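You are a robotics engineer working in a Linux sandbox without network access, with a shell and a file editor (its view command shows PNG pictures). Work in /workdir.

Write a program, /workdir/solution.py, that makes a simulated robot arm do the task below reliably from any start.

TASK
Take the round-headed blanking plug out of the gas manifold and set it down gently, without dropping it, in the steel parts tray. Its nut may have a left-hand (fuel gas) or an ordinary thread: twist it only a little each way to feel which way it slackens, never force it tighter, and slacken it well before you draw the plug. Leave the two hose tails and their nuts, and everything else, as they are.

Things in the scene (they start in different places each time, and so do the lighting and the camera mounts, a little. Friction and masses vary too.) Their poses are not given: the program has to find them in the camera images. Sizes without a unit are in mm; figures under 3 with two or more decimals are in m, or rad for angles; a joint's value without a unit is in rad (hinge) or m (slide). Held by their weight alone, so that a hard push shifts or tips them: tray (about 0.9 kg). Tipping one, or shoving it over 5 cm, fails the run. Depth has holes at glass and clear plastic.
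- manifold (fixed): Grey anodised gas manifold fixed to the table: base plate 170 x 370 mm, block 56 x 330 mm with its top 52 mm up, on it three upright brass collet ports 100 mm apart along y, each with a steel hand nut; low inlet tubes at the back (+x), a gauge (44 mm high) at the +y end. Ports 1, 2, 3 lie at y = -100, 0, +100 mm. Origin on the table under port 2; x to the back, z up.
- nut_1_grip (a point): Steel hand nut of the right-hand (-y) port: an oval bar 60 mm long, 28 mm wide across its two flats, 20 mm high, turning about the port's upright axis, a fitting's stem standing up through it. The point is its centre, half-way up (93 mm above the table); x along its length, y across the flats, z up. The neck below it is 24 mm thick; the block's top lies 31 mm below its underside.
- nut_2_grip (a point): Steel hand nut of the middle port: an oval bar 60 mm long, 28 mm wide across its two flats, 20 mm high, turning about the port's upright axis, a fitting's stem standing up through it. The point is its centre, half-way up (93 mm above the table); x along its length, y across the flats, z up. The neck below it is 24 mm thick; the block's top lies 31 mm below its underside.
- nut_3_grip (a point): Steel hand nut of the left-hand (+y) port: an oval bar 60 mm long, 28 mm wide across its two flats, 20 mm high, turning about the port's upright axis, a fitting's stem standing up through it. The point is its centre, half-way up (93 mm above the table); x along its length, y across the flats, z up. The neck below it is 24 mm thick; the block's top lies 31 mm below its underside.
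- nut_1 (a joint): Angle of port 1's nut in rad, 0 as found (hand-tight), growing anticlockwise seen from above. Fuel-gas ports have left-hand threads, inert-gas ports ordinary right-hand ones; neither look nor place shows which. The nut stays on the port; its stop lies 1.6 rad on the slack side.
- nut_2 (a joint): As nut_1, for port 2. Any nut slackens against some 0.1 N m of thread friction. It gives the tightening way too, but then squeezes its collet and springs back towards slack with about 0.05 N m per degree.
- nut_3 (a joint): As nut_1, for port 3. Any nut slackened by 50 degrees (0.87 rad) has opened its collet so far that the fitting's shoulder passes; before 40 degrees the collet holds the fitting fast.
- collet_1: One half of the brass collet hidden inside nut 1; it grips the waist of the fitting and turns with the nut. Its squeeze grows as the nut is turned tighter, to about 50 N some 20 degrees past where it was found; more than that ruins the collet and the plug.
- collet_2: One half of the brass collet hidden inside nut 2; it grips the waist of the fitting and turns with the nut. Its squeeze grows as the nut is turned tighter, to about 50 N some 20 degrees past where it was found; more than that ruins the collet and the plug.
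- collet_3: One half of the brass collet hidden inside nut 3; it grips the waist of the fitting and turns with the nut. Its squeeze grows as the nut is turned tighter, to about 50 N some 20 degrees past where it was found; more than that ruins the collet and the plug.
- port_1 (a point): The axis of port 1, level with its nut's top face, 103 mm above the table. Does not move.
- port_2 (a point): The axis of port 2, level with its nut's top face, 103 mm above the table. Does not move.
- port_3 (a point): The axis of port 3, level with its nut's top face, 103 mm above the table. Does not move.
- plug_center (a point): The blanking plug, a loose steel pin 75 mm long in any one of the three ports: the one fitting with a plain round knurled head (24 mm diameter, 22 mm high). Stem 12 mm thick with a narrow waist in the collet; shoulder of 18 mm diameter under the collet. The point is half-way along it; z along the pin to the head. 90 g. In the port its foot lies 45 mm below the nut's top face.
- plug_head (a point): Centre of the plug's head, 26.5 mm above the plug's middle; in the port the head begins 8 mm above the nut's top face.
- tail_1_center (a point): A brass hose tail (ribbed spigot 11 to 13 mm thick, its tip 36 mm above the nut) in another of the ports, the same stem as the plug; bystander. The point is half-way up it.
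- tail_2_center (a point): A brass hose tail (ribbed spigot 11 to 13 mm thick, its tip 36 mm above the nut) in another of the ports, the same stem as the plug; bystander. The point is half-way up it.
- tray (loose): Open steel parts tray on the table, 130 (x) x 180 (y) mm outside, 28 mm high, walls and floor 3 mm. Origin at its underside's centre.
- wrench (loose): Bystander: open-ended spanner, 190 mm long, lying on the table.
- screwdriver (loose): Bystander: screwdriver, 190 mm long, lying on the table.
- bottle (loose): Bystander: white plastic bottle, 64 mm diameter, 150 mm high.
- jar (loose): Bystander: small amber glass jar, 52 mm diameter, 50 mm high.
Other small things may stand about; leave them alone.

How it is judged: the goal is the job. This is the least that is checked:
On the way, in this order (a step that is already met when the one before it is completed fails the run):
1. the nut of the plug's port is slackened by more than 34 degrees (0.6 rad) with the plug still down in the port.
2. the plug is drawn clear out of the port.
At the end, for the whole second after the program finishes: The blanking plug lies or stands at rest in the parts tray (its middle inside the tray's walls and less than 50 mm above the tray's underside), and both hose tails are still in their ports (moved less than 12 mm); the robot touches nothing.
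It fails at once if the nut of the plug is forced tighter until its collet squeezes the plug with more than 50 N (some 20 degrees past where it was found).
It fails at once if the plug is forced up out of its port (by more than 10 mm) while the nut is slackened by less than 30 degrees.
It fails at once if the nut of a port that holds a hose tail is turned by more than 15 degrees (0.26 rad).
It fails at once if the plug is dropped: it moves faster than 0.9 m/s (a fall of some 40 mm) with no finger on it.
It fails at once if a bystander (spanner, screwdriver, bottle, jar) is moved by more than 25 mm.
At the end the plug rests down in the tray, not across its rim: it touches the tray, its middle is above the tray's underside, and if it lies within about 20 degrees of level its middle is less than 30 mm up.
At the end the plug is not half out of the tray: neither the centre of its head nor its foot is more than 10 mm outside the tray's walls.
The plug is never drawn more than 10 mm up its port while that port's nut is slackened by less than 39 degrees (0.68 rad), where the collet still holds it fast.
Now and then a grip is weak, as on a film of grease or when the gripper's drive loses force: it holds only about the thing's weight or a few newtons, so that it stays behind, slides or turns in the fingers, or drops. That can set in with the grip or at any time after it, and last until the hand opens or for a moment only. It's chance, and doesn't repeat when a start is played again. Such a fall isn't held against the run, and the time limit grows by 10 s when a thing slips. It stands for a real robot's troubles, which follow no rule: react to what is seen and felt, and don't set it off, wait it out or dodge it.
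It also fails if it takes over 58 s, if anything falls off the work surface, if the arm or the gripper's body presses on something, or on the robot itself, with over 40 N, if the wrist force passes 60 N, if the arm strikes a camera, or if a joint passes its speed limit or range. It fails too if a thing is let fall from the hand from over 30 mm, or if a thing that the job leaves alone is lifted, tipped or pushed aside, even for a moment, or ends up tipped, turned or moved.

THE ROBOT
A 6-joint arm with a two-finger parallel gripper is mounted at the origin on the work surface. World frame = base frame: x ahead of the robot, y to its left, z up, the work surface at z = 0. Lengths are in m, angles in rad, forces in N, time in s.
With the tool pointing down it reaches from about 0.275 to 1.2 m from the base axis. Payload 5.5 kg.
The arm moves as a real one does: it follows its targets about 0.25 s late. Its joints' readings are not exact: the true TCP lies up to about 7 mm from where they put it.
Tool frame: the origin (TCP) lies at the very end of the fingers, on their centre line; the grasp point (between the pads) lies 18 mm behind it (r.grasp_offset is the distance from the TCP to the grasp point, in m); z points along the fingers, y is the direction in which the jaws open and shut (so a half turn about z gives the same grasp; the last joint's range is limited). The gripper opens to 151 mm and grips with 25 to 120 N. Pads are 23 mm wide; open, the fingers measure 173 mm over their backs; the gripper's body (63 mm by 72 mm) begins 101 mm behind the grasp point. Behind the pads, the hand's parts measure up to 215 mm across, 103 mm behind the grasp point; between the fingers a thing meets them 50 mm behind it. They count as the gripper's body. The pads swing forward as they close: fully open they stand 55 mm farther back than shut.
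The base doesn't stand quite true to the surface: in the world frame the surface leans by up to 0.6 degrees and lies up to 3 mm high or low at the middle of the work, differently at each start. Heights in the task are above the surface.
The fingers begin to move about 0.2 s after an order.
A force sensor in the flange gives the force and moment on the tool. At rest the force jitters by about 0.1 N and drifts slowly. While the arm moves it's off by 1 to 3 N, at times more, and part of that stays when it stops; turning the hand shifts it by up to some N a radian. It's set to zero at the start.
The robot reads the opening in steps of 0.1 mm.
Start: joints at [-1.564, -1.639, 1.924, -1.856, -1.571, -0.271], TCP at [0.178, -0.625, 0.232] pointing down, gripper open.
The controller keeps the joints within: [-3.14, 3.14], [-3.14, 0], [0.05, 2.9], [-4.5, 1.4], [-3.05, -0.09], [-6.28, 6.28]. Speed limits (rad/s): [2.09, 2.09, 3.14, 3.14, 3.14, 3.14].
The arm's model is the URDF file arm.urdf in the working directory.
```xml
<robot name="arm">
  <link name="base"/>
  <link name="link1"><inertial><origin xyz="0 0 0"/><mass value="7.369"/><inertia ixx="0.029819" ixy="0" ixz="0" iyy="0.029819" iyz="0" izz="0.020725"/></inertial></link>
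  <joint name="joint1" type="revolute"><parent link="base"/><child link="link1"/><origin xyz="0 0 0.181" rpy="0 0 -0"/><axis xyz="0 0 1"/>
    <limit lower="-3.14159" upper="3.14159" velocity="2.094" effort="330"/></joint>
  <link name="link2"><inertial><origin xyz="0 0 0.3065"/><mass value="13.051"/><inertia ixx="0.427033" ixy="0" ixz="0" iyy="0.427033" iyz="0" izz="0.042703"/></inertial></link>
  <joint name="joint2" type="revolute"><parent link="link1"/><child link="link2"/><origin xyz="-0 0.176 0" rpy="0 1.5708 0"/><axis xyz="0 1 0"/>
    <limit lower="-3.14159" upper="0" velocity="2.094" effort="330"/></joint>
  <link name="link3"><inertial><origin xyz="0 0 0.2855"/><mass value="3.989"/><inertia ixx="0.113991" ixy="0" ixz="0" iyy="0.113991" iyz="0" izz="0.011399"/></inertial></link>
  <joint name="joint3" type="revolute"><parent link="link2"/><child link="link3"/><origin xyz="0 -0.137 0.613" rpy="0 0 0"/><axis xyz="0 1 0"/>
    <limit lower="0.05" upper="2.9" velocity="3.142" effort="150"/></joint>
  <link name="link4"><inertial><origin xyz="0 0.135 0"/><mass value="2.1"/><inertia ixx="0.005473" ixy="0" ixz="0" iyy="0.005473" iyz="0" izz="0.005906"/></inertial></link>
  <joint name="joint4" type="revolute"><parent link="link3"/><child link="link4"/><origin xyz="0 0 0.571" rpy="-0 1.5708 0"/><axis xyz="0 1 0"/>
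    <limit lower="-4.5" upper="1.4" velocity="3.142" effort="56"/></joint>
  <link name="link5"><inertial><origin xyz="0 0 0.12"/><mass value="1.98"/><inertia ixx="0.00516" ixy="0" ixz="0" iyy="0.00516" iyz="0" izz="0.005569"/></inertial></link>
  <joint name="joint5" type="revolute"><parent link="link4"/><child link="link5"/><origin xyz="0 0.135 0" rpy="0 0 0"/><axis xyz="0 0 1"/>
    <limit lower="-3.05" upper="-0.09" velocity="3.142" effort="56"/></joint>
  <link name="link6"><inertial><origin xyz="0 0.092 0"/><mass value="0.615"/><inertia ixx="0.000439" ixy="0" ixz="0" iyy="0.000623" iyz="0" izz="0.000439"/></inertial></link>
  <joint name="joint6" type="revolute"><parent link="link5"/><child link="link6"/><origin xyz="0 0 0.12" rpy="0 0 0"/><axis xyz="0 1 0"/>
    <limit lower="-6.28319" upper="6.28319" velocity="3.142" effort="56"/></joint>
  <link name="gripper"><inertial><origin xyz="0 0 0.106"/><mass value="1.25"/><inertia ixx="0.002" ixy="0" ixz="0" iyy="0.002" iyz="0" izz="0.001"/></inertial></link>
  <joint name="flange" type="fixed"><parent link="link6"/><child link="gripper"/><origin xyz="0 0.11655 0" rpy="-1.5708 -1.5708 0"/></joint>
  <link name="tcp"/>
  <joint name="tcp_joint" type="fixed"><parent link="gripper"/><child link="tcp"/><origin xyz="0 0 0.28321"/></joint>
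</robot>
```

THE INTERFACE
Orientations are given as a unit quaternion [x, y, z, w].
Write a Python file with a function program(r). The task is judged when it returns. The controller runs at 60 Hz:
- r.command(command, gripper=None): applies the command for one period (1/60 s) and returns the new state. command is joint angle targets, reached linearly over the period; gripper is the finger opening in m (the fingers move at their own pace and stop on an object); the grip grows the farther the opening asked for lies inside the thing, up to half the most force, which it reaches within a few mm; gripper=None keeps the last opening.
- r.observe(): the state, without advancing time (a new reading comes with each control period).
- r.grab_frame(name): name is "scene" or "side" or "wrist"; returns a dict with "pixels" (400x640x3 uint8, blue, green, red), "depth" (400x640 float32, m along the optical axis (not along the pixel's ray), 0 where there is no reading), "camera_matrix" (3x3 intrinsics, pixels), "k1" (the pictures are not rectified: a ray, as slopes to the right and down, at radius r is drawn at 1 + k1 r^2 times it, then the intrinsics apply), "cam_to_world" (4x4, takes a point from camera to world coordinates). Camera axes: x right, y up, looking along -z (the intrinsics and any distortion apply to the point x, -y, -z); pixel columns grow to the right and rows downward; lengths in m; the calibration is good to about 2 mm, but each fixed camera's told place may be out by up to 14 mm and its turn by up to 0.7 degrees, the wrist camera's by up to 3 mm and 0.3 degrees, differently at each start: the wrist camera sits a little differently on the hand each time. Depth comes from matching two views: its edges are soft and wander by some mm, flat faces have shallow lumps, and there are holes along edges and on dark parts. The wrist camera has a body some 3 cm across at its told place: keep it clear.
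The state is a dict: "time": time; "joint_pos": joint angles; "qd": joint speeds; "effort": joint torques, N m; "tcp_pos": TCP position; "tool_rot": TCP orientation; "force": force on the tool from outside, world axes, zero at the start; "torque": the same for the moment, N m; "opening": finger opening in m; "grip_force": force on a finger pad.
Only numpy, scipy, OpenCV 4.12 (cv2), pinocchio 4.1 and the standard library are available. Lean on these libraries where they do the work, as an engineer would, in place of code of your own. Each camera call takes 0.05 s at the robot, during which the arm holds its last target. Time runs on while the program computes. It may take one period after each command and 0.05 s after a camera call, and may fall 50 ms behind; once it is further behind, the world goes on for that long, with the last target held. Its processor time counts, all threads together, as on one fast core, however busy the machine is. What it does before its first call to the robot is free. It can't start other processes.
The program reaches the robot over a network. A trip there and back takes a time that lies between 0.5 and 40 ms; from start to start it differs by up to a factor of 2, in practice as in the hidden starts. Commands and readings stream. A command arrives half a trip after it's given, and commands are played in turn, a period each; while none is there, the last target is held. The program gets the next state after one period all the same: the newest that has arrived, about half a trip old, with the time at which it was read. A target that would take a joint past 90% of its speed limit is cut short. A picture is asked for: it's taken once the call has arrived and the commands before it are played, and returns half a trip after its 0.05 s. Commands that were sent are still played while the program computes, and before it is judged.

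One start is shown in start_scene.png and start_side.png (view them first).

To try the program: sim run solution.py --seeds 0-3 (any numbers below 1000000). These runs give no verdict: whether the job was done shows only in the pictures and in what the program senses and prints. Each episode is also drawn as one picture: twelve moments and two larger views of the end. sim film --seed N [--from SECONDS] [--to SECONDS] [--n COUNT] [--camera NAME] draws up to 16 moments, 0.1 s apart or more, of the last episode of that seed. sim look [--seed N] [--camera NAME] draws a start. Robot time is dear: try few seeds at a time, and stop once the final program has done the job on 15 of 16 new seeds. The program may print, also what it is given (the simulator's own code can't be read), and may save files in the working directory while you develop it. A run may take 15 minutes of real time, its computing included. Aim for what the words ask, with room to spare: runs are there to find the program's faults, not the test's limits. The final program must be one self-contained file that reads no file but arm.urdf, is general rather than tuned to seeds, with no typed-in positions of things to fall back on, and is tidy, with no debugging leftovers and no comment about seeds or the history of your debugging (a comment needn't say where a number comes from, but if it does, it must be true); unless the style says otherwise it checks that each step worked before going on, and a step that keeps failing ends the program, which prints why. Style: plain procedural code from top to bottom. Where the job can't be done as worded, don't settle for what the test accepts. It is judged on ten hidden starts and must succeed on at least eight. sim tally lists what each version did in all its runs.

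View /workdir/start_scene.png

View /workdir/start_side.png

```bash
cd /workdir; ls -la; sim --help; cat arm.urdf | head -5; nproc; python -c "import matplotlib; print(1)"
```

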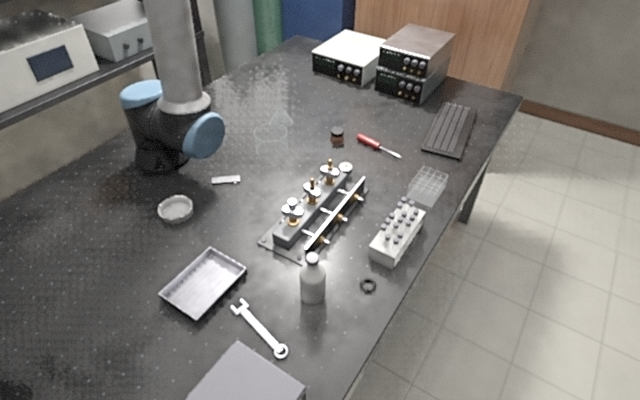

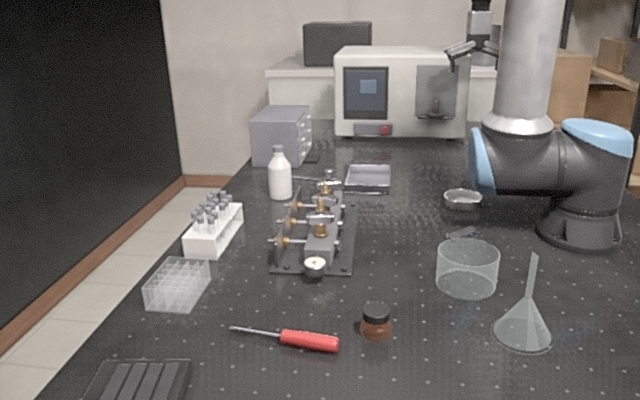

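```text
total 748
drwxr-xr-x  3 agent agent   4096 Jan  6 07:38 .
drwxr-xr-x 23 root  root    4096 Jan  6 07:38 ..
-rw-r--r--  1 agent agent   2863 Jan  1  1970 arm.urdf
drwxr-xr-x  2 agent agent   4096 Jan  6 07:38 pics
-rw-r--r--  1 agent agent 358992 Jan  1  1970 start_scene.png
-rw-r--r--  1 agent agent 386240 Jan  1  1970 start_side.png
usage: sim [-h] {run,look,film,tally} ...

positional arguments:
  {run,look,film,tally}

options:
  -h, --help            show this help message and exit
<robot name="arm">
  <link name="base"/>
  <link name="link1"><inertial><origin xyz="0 0 0"/><mass value="7.369"/><inertia ixx="0.029819" ixy="0" ixz="0" iyy="0.029819" iyz="0" izz="0.020725"/></inertial></link>
  <joint name="joint1" type="revolute"><parent link="base"/><child link="link1"/><origin xyz="0 0 0.181" rpy="0 0 -0"/><axis xyz="0 0 1"/>
    <limit lower="-3.14159" upper="3.14159" velocity="2.094" effort="330"/></joint>
4
Traceback (most recent call last):
  File "<string>", line 1, in <module>
    import matplotlib; print(1)
    ^^^^^^^^^^^^^^^^^
ModuleNotFoundError: No module named 'matplotlib'
```

```bash
cd /workdir; for c in run look film tally; do sim $c --help; done; for s in 1 2 3 4; do sim look --seed $s; done; ls pics
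```

```text
usage: sim run [-h] [--seeds SEEDS] [--film] program

positional arguments:
  program

options:
  -h, --help     show this help message and exit
  --seeds SEEDS
  --film
usage: sim look [-h] [--seed SEED] [--camera CAMERA]

options:
  -h, --help       show this help message and exit
  --seed SEED
  --camera CAMERA
usage: sim film [-h] [--seed SEED] [--from START] [--to STOP] [--n N]
                [--camera CAMERA]

options:
  -h, --help       show this help message and exit
  --seed SEED
  --from START
  --to STOP
  --n N
  --camera CAMERA
usage: sim tally [-h] [program]

positional arguments:
  program

options:
  -h, --help  show this help message and exit
picture: /workdir/pics/look_1.png
picture: /workdir/pics/look_2.png
picture: /workdir/pics/look_3.png
picture: /workdir/pics/look_4.png
look_1.png
look_2.png
look_3.png
look_4.png
```

View /workdir/pics/look_1.png

View /workdir/pics/look_2.png

View /workdir/pics/look_3.png

View /workdir/pics/look_4.png

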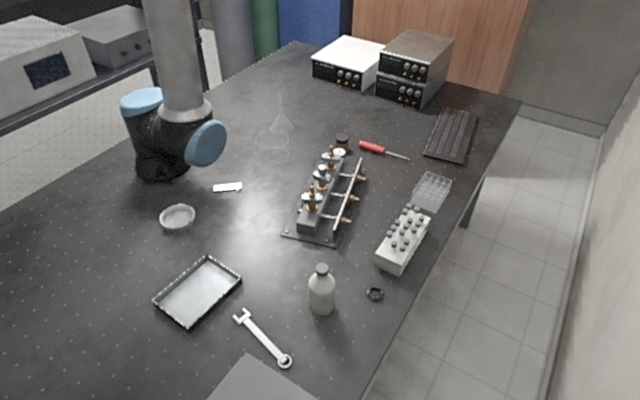

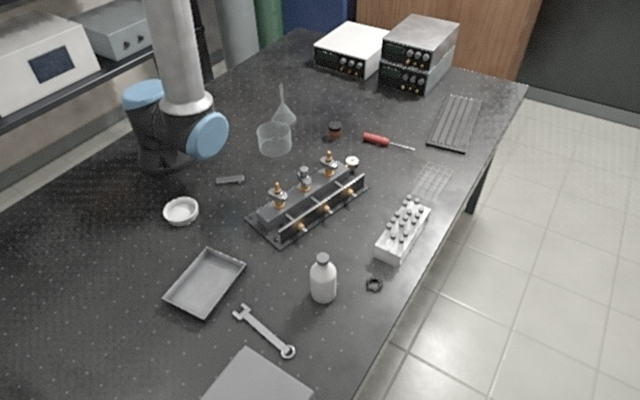

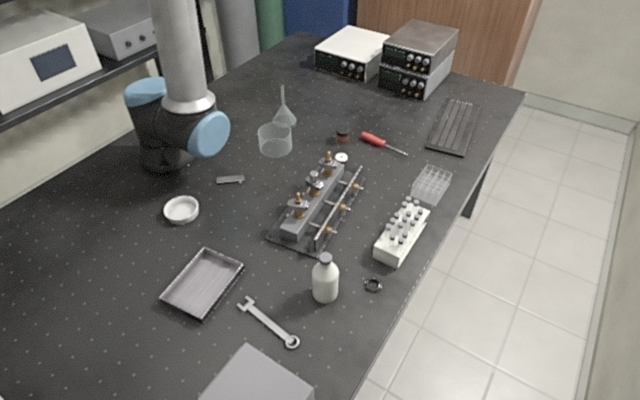

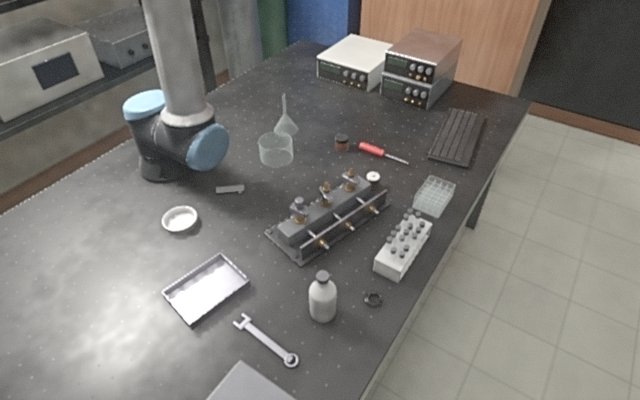

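```bash
cd /workdir; mkdir -p d; cat > grab.py <<'E'
import pickle, numpy as np
def program(r):
    s=r.observe(); print(s, r.grasp_offset)
    F={n:r.grab_frame(n) for n in ("scene","side","wrist")}
    for n in F: print(n,F[n]["camera_matrix"],F[n]["k1"],F[n]["cam_to_world"].round(3))
    pickle.dump((s,F),open("d/start.pkl","wb"))
E
sim run grab.py --seeds 0; ls d pics
```

```text
seed 0: ran (1.51 s)
  peaks (forces smoothed over 0.04 s; joint_speed as a share of its limit): {'wrist_N': 0.03, 'joint_speed': 0.0}
  printed:
    {'time': 0.0, 'joint_pos': array([-1.56400375, -1.63870187,  1.92420719, -1.85629876, -1.57079878,
           -0.27100962]), 'qd': array([ 1.09654492e-03, -5.92158364e-04, -2.50679745e-03, -5.40360481e-04,
           -2.12116854e-03, -5.62639319e-05]), 'effort': array([-1.71696576e-01, -3.95357830e+01, -4.73740524e+01, -4.59291081e+00,
            9.38816100e-03,  3.62198371e-03]), 'tcp_pos': array([ 0.1782491, -0.625094 ,  0.2320071]), 'tool_rot': array([ 7.98198836e-01, -6.02394072e-01, -1.84844607e-06, -3.98717957e-07]), 'force': array([0., 0., 0.]), 'torque': array([-4.37935637e-05, -6.16189432e-04,  3.72739396e-04]), 'grip_force': 0.0, 'opening': 0.150818} 0.018
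    scene [[415.55533643   0.         318.57543662]
     [  0.         415.55533643 197.22964015]
     [  0.           0.           1.        ]] -0.006135696513134383 [[ 0.839 -0.378  0.391  1.061]
     [ 0.544  0.579 -0.607 -0.667]
     [ 0.003  0.722  0.692  0.931]
     [ 0.     0.     0.     1.   ]]
    side [[496.82086285   0.         323.08170698]
     [  0.         496.82086285 203.22941328]
     [  0.           0.           1.        ]] -0.06555367427581574 [[-0.982  0.093 -0.164  0.422]
     [-0.187 -0.377  0.907  1.088]
     [ 0.022  0.922  0.387  0.532]
     [ 0.     0.     0.     1.   ]]
    wrist [[284.54317852   0.         321.79009728]
     [  0.         284.54317852 199.47682863]
     [  0.           0.           1.        ]] -0.051253523892325285 [[-0.961  0.262  0.084  0.21 ]
     [-0.275 -0.915 -0.295 -0.702]
     [-0.    -0.307  0.952  0.454]
     [ 0.     0.     0.     1.   ]]
1 run
d:
start.pkl

pics:
look_1.png
look_2.png
look_3.png
look_4.png
```

```bash
cd /workdir; cat > viz.py <<'E'
import pickle, numpy as np, cv2
def cloud(f):
    K=f["camera_matrix"]; h,w=f["depth"].shape
    u,v=np.meshgrid(np.arange(w),np.arange(h))
    a=(u-K[0,2])/K[0,0]; b=(v-K[1,2])/K[1,1]; x,y=a,b
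    for _ in range(5):
        s=1+f["k1"]*(x*x+y*y); x,y=a/s,b/s
    d=f["depth"]; P=np.stack([x*d,-y*d,-d],-1); T=f["cam_to_world"]
    return P@T[:3,:3].T+T[:3,3], d>0
def top(f,x0,x1,y0,y1,res,z0=-0.02,z1=0.16,rad=1):
    P,m=cloud(f); P=P[m]; C=f["pixels"][m]; k=P[:,2]<z1+.03; P=P[k];C=C[k]
    o=np.argsort(P[:,2]); P=P[o]; C=C[o]
    H,W=int((x1-x0)/res),int((y1-y0)/res)
    i=((x1-P[:,0])/res).astype(int); j=((y1-P[:,1])/res).astype(int)
    k=(i>=0)&(i<H)&(j>=0)&(j<W)
    A=np.zeros((H,W,3),np.uint8);B=A.copy()
    col=cv2.applyColorMap(np.clip((P[:,2]-z0)/(z1-z0)*255,0,255).astype(np.uint8)[:,None],cv2.COLORMAP_TURBO)[:,0]
    for a,b,c,d in zip(i[k],j[k],C[k],col[k]):
        A[a:a+rad,b:b+rad]=c;B[a:a+rad,b:b+rad]=d
    return A,B
def zimg(f,z0=-0.02,z1=0.16):
    P,m=cloud(f); c=cv2.applyColorMap(np.clip((P[...,2]-z0)/(z1-z0)*255,0,255).astype(np.uint8),cv2.COLORMAP_TURBO); c[~m]=0; return c
E
python - <<'E'
from viz import *
s,F=pickle.load(open("d/start.pkl","rb"))
r=[np.hstack(top(F[n],0.1,1.0,-0.7,0.6,0.002,rad=2)) for n in("scene","side")]
cv2.imwrite("pics/a.png",np.vstack(r))
cv2.imwrite("pics/b.png",np.vstack([np.hstack([F[n]["pixels"],zimg(F[n])]) for n in F]))
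E
```

View /workdir/pics/a.png

View /workdir/pics/b.png

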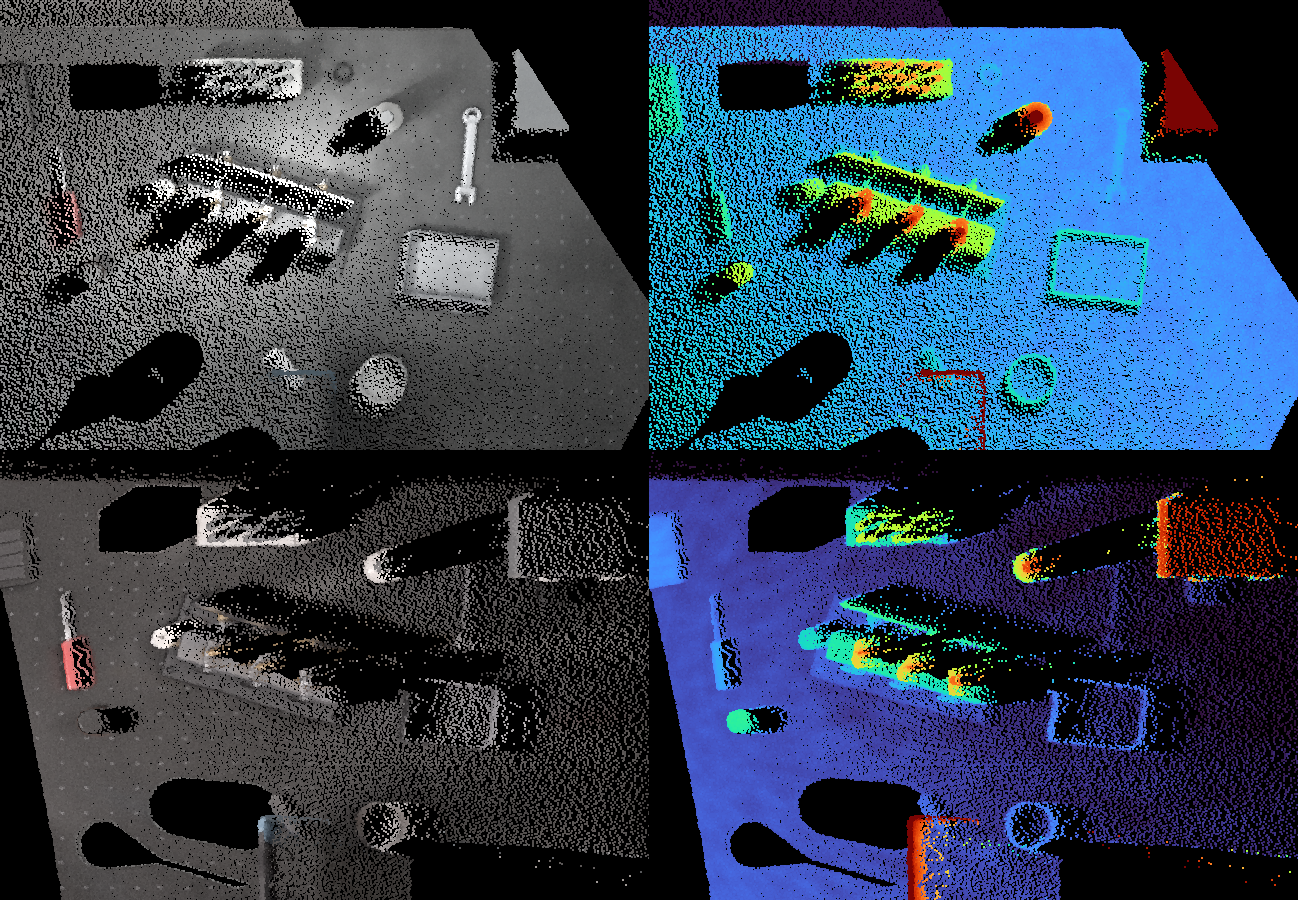

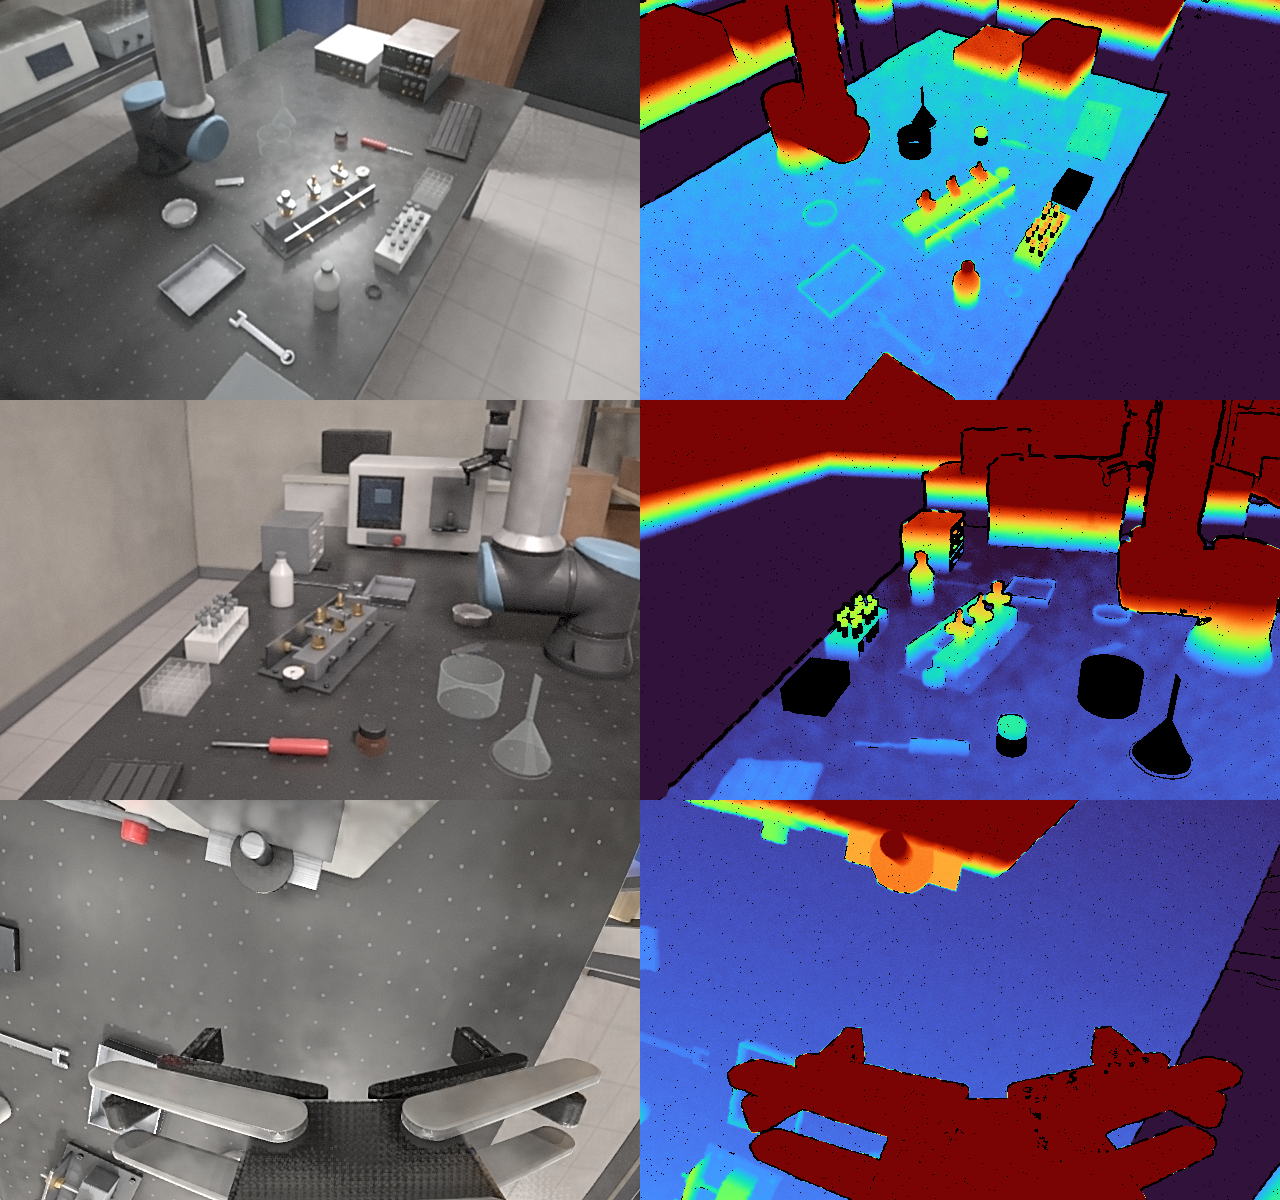

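```bash
cd /workdir; cat > base.py <<'E'
import itertools

import cv2
import numpy as np
import pinocchio as pin
from scipy import ndimage
from scipy.optimize import least_squares
from scipy.spatial.transform import Rotation

cv2.setNumThreads(1)

DT = 1 / 60
MODEL = pin.buildModelFromUrdf("arm.urdf")
DATA = MODEL.createData()
TCP = MODEL.getFrameId("tcp")
UP = np.array([0.0, 0.0, 1.0])


class Failure(Exception):
    pass


def wrap(angle, period=2 * np.pi):
    return (angle + period / 2) % period - period / 2


def heading(yaw):
    return np.array([np.cos(yaw), np.sin(yaw), 0.0])


def hand_down(yaw):
    return np.column_stack([heading(yaw), heading(yaw - np.pi / 2), -UP])


def forward(q):
    pin.framesForwardKinematics(MODEL, DATA, q)
    return DATA.oMf[TCP].translation.copy(), DATA.oMf[TCP].rotation.copy()


def inverse(pos, rot, q):
    for _ in range(30):
        p, R = forward(q)
        error = np.r_[pos - p, pin.log3(rot @ R.T)]
        if np.abs(error).max() < 1e-6:
            return q
        J = pin.computeFrameJacobian(MODEL, DATA, q, TCP, pin.LOCAL_WORLD_ALIGNED)
        step = np.linalg.solve(J, error)
        q = q + step * min(1.0, 0.4 / np.abs(step).max())
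    raise Failure("out of reach")


class Arm:
    def __init__(s, r):
        s.r = r; s.state = r.observe(); s.q = s.state["joint_pos"].copy()
        s.pos, R = forward(s.q); s.yaw = np.arctan2(R[1, 0], R[0, 0]); s.log = []


def step(a, pos=None, yaw=None, grip=None):
    if pos is not None: a.pos = np.array(pos, float)
    if yaw is not None: a.yaw = yaw
    a.q = inverse(a.pos, hand_down(a.yaw), a.q)
    a.state = s = a.r.command(a.q, grip)
    a.log.append(np.r_[s["time"], a.pos, a.yaw, s["tcp_pos"], s["joint_pos"][5], s["force"], s["torque"], s["opening"], s["grip_force"]])
    return s


def hold(a, t, grip=None):
    for _ in range(max(1, round(t / DT))): step(a, grip=grip)


def move(a, pos, yaw=None, speed=0.3, grip=None, T=None):
    p0, y0 = a.pos.copy(), a.yaw
    yaw = y0 if yaw is None else yaw
    T = T or max(0.5, np.linalg.norm(pos - p0) / speed, abs(yaw - y0) / 1.2)
    n = int(T / DT)
    for i in range(1, n + 1):
        u = i / n; u = u ** 3 * (10 - 15 * u + 6 * u * u)
        step(a, p0 + u * (pos - p0), y0 + u * (yaw - y0), grip)


def cloud(f):
    K = f["camera_matrix"]; d = f["depth"]
    v, u = np.nonzero(d > 0)
    xy = cv2.undistortPoints(np.column_stack([u, v]).astype(np.float32)[:, None], K, np.array([f["k1"], 0, 0, 0]))[:, 0]
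    z = d[v, u]
    T = f["cam_to_world"]
    return np.column_stack([xy[:, 0] * z, -xy[:, 1] * z, -z]) @ T[:3, :3].T + T[:3, 3]


def table_plane(P):
    rad = np.hypot(P[:, 0], P[:, 1])
    Q = P[(np.abs(P[:, 2]) < 0.05) & (rad > 0.25) & (rad < 1.0)][::7]
    A = np.column_stack([Q[:, :2], np.ones(len(Q))])
    c = np.array([0, 0, np.median(Q[:, 2])])
    for tol in (0.02, 0.01, 0.006, 0.004, 0.003):
        k = np.abs(A @ c - Q[:, 2]) < tol
        c = np.linalg.lstsq(A[k], Q[k, 2], rcond=None)[0]
    return c


def levelled(P, c):
    return np.column_stack([P[:, :2], P[:, 2] - P[:, :2] @ c[:2] - c[2]])


def clusters(P, cell, least):
    ij = ((P[:, :2] - P[:, :2].min(0)) / cell).astype(int)
    g = np.zeros(ij.max(0) + 1, bool); g[ij[:, 0], ij[:, 1]] = True
    lab, n = ndimage.label(g, np.ones((3, 3)))
    l = lab[ij[:, 0], ij[:, 1]]
    return [P[l == i] for i in np.nonzero(np.bincount(l) >= least)[0]]


def find_manifold(P):
    P = P[np.hypot(P[:, 0], P[:, 1]) < 1.2]
    posts = [c[:, :2].mean(0) for c in clusters(P[(P[:, 2] > 0.085) & (P[:, 2] < 0.145)], 0.006, 15) if np.ptp(c[:, :2], axis=0).max() < 0.085]
    top = P[np.abs(P[:, 2] - 0.052) < 0.008, :2]
    best, score = None, 0
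    for p, q in itertools.combinations(posts, 2):
        if abs(np.linalg.norm(q - p) - 0.2) > 0.025: continue
        m = min(posts, key=lambda c: np.linalg.norm(c - (p + q) / 2))
        if np.linalg.norm(m - (p + q) / 2) > 0.018: continue
        u = (q - p) / np.linalg.norm(q - p); d = top - m
        n = np.sum((np.abs(d @ u) < 0.165) & (np.abs(d @ [-u[1], u[0]]) < 0.028))
        if n > score: best, score = np.array([p, m, q]), n
    return best


def find_tray(P):
    P = P[np.hypot(P[:, 0], P[:, 1]) < 1.2]
    out = []
    for c in clusters(P[(P[:, 2] > 0.013) & (P[:, 2] < 0.04)], 0.006, 60):
        ctr, size, ang = cv2.minAreaRect(c[:, :2].astype(np.float32))
        e = np.abs(np.sort(size) - [0.13, 0.18]).max()
        if e < 0.04: out.append((e, np.array(ctr), size, ang, len(c)))
    return sorted(out, key=lambda o: o[0])
E
python - <<'E'
from base import *
import pickle,time
s,F=pickle.load(open("d/start.pkl","rb"))
for n in ("scene","side"):
    t=time.time();P=cloud(F[n]); c=table_plane(P); P=levelled(P,c); print(c,find_manifold(P),find_tray(P),time.time()-t)
print(forward(s["joint_pos"]))
p,R=forward(s["joint_pos"]);T=F["wrist"]["cam_to_world"];print(R.T@(T[:3,3]-p),R.T@T[:3,:3])
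E
cat base.py > t1.py; cat >> t1.py <<'E'
import pickle,time
def program(r):
    a=Arm(r); F={}
    def snap(n):
        hold(a,0.5); F[n]=(r.grab_frame("wrist"),r.observe())
    F["scene"]=(r.grab_frame("scene"),0); F["side"]=(r.grab_frame("side"),0)
    P=cloud(F["scene"][0]); P=levelled(P,table_plane(P)); m=find_manifold(P); t=find_tray(P); print(m,t)
    move(a,np.r_[t[0][1],0.24]-0.08*heading(0),0,speed=.4); snap("tray")
    u=m[2]-m[0]; yaw=wrap(np.arctan2(u[1],u[0])-np.pi/2,np.pi)
    move(a,np.r_[m[1],0.19]-0.07*heading(yaw),yaw,speed=.4); snap("man")
    move(a,np.r_[m[1],0.165],yaw,grip=0.06); hold(a,1); snap("a")
    move(a,a.pos,yaw+np.pi/2); snap("b")
    move(a,a.pos,yaw+np.pi); snap("c")
    pickle.dump((F,np.array(a.log)),open("d/t1_%d.pkl"%(time.time()*10%1e6),"wb"))
E
sim run t1.py --seeds 0-2; ls d pics
```

```text
[-0.00797446  0.01364874  0.02266098] [[ 0.54077722 -0.02345435]
 [ 0.56871379  0.06951157]
 [ 0.5976407   0.16687305]] [(np.float64(0.016360173821449275), array([ 0.46271169, -0.29684225]), (0.18768957257270813, 0.14636017382144928), 83.05278015136719, 796)] 0.06551551818847656
[-0.01069098  0.01179693 -0.00488642] [[ 0.53778416 -0.00837843]
 [ 0.56467021  0.0848085 ]
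 [ 0.59281146  0.18145441]] [(np.float64(0.01697052747011185), array([0.00842748, 0.04302741]), (0.11302947252988815, 0.18965131044387817), 76.7306900024414, 1203), (np.float64(0.035507268905639655), array([ 0.47342014, -0.3003341 ]), (0.21550726890563965, 0.13260586559772491), 84.62056732177734, 432)] 0.0491185188293457
(array([ 0.17824809, -0.62509301,  0.23200635]), array([[ 2.74246296e-01, -9.61659487e-01, -6.05275751e-06],
       [-9.61659487e-01, -2.74246296e-01,  9.20237617e-06],
       [-1.05094987e-05,  3.29697411e-06, -1.00000000e+00]]))
[ 0.08256579 -0.00978684 -0.22209379] [[ 1.07004249e-03  9.51834071e-01  3.06611735e-01]
 [ 9.99999318e-01 -1.16183847e-03  1.16876416e-04]
 [ 4.67480264e-04  3.06611401e-01 -9.51834665e-01]]
seed 0: ran (10.47 s)
  peaks (forces smoothed over 0.04 s; joint_speed as a share of its limit): {'wrist_N': 3.29, 'joint_speed': 0.71}
  printed:
    [[ 0.54077722 -0.02345435]
     [ 0.56871379  0.06951157]
     [ 0.5976407   0.16687305]] [(np.float64(0.016360173821449275), array([ 0.46271169, -0.29684225]), (0.18768957257270813, 0.14636017382144928), 83.05278015136719, 796)]
seed 1: ran (10.67 s)
  peaks (forces smoothed over 0.04 s; joint_speed as a share of its limit): {'wrist_N': 3.12, 'joint_speed': 0.69}
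  printed:
    [[0.53733413 0.23407023]
     [0.56312381 0.13578583]
     [0.58895892 0.04234151]] [(np.float64(0.016315470337867732), array([ 0.48420405, -0.32363608]), (0.1898387372493744, 0.14631547033786774), 88.18455505371094, 846)]
seed 2: ran (10.55 s)
  peaks (forces smoothed over 0.04 s; joint_speed as a share of its limit): {'wrist_N': 3.35, 'joint_speed': 0.7}
  printed:
    [[ 0.50670094 -0.00888005]
     [ 0.53105824  0.08618803]
     [ 0.55541753  0.18297936]] [(np.float64(0.014493415951728816), array([ 0.48311836, -0.29704201]), (0.14449341595172882, 0.19179995357990265), 5.748607158660889, 806)]
seed 0 drawn, picture: /workdir/pics/film_4_0.png
seed 1 drawn, picture: /workdir/pics/film_4_1.png
seed 2 drawn, picture: /workdir/pics/film_4_2.png
3 run
d:
start.pkl
t1_212391.pkl
t1_212394.pkl

pics:
a.png
b.png
film_4_0.png
film_4_1.png
film_4_2.png
look_1.png
look_2.png
look_3.png
look_4.png
```

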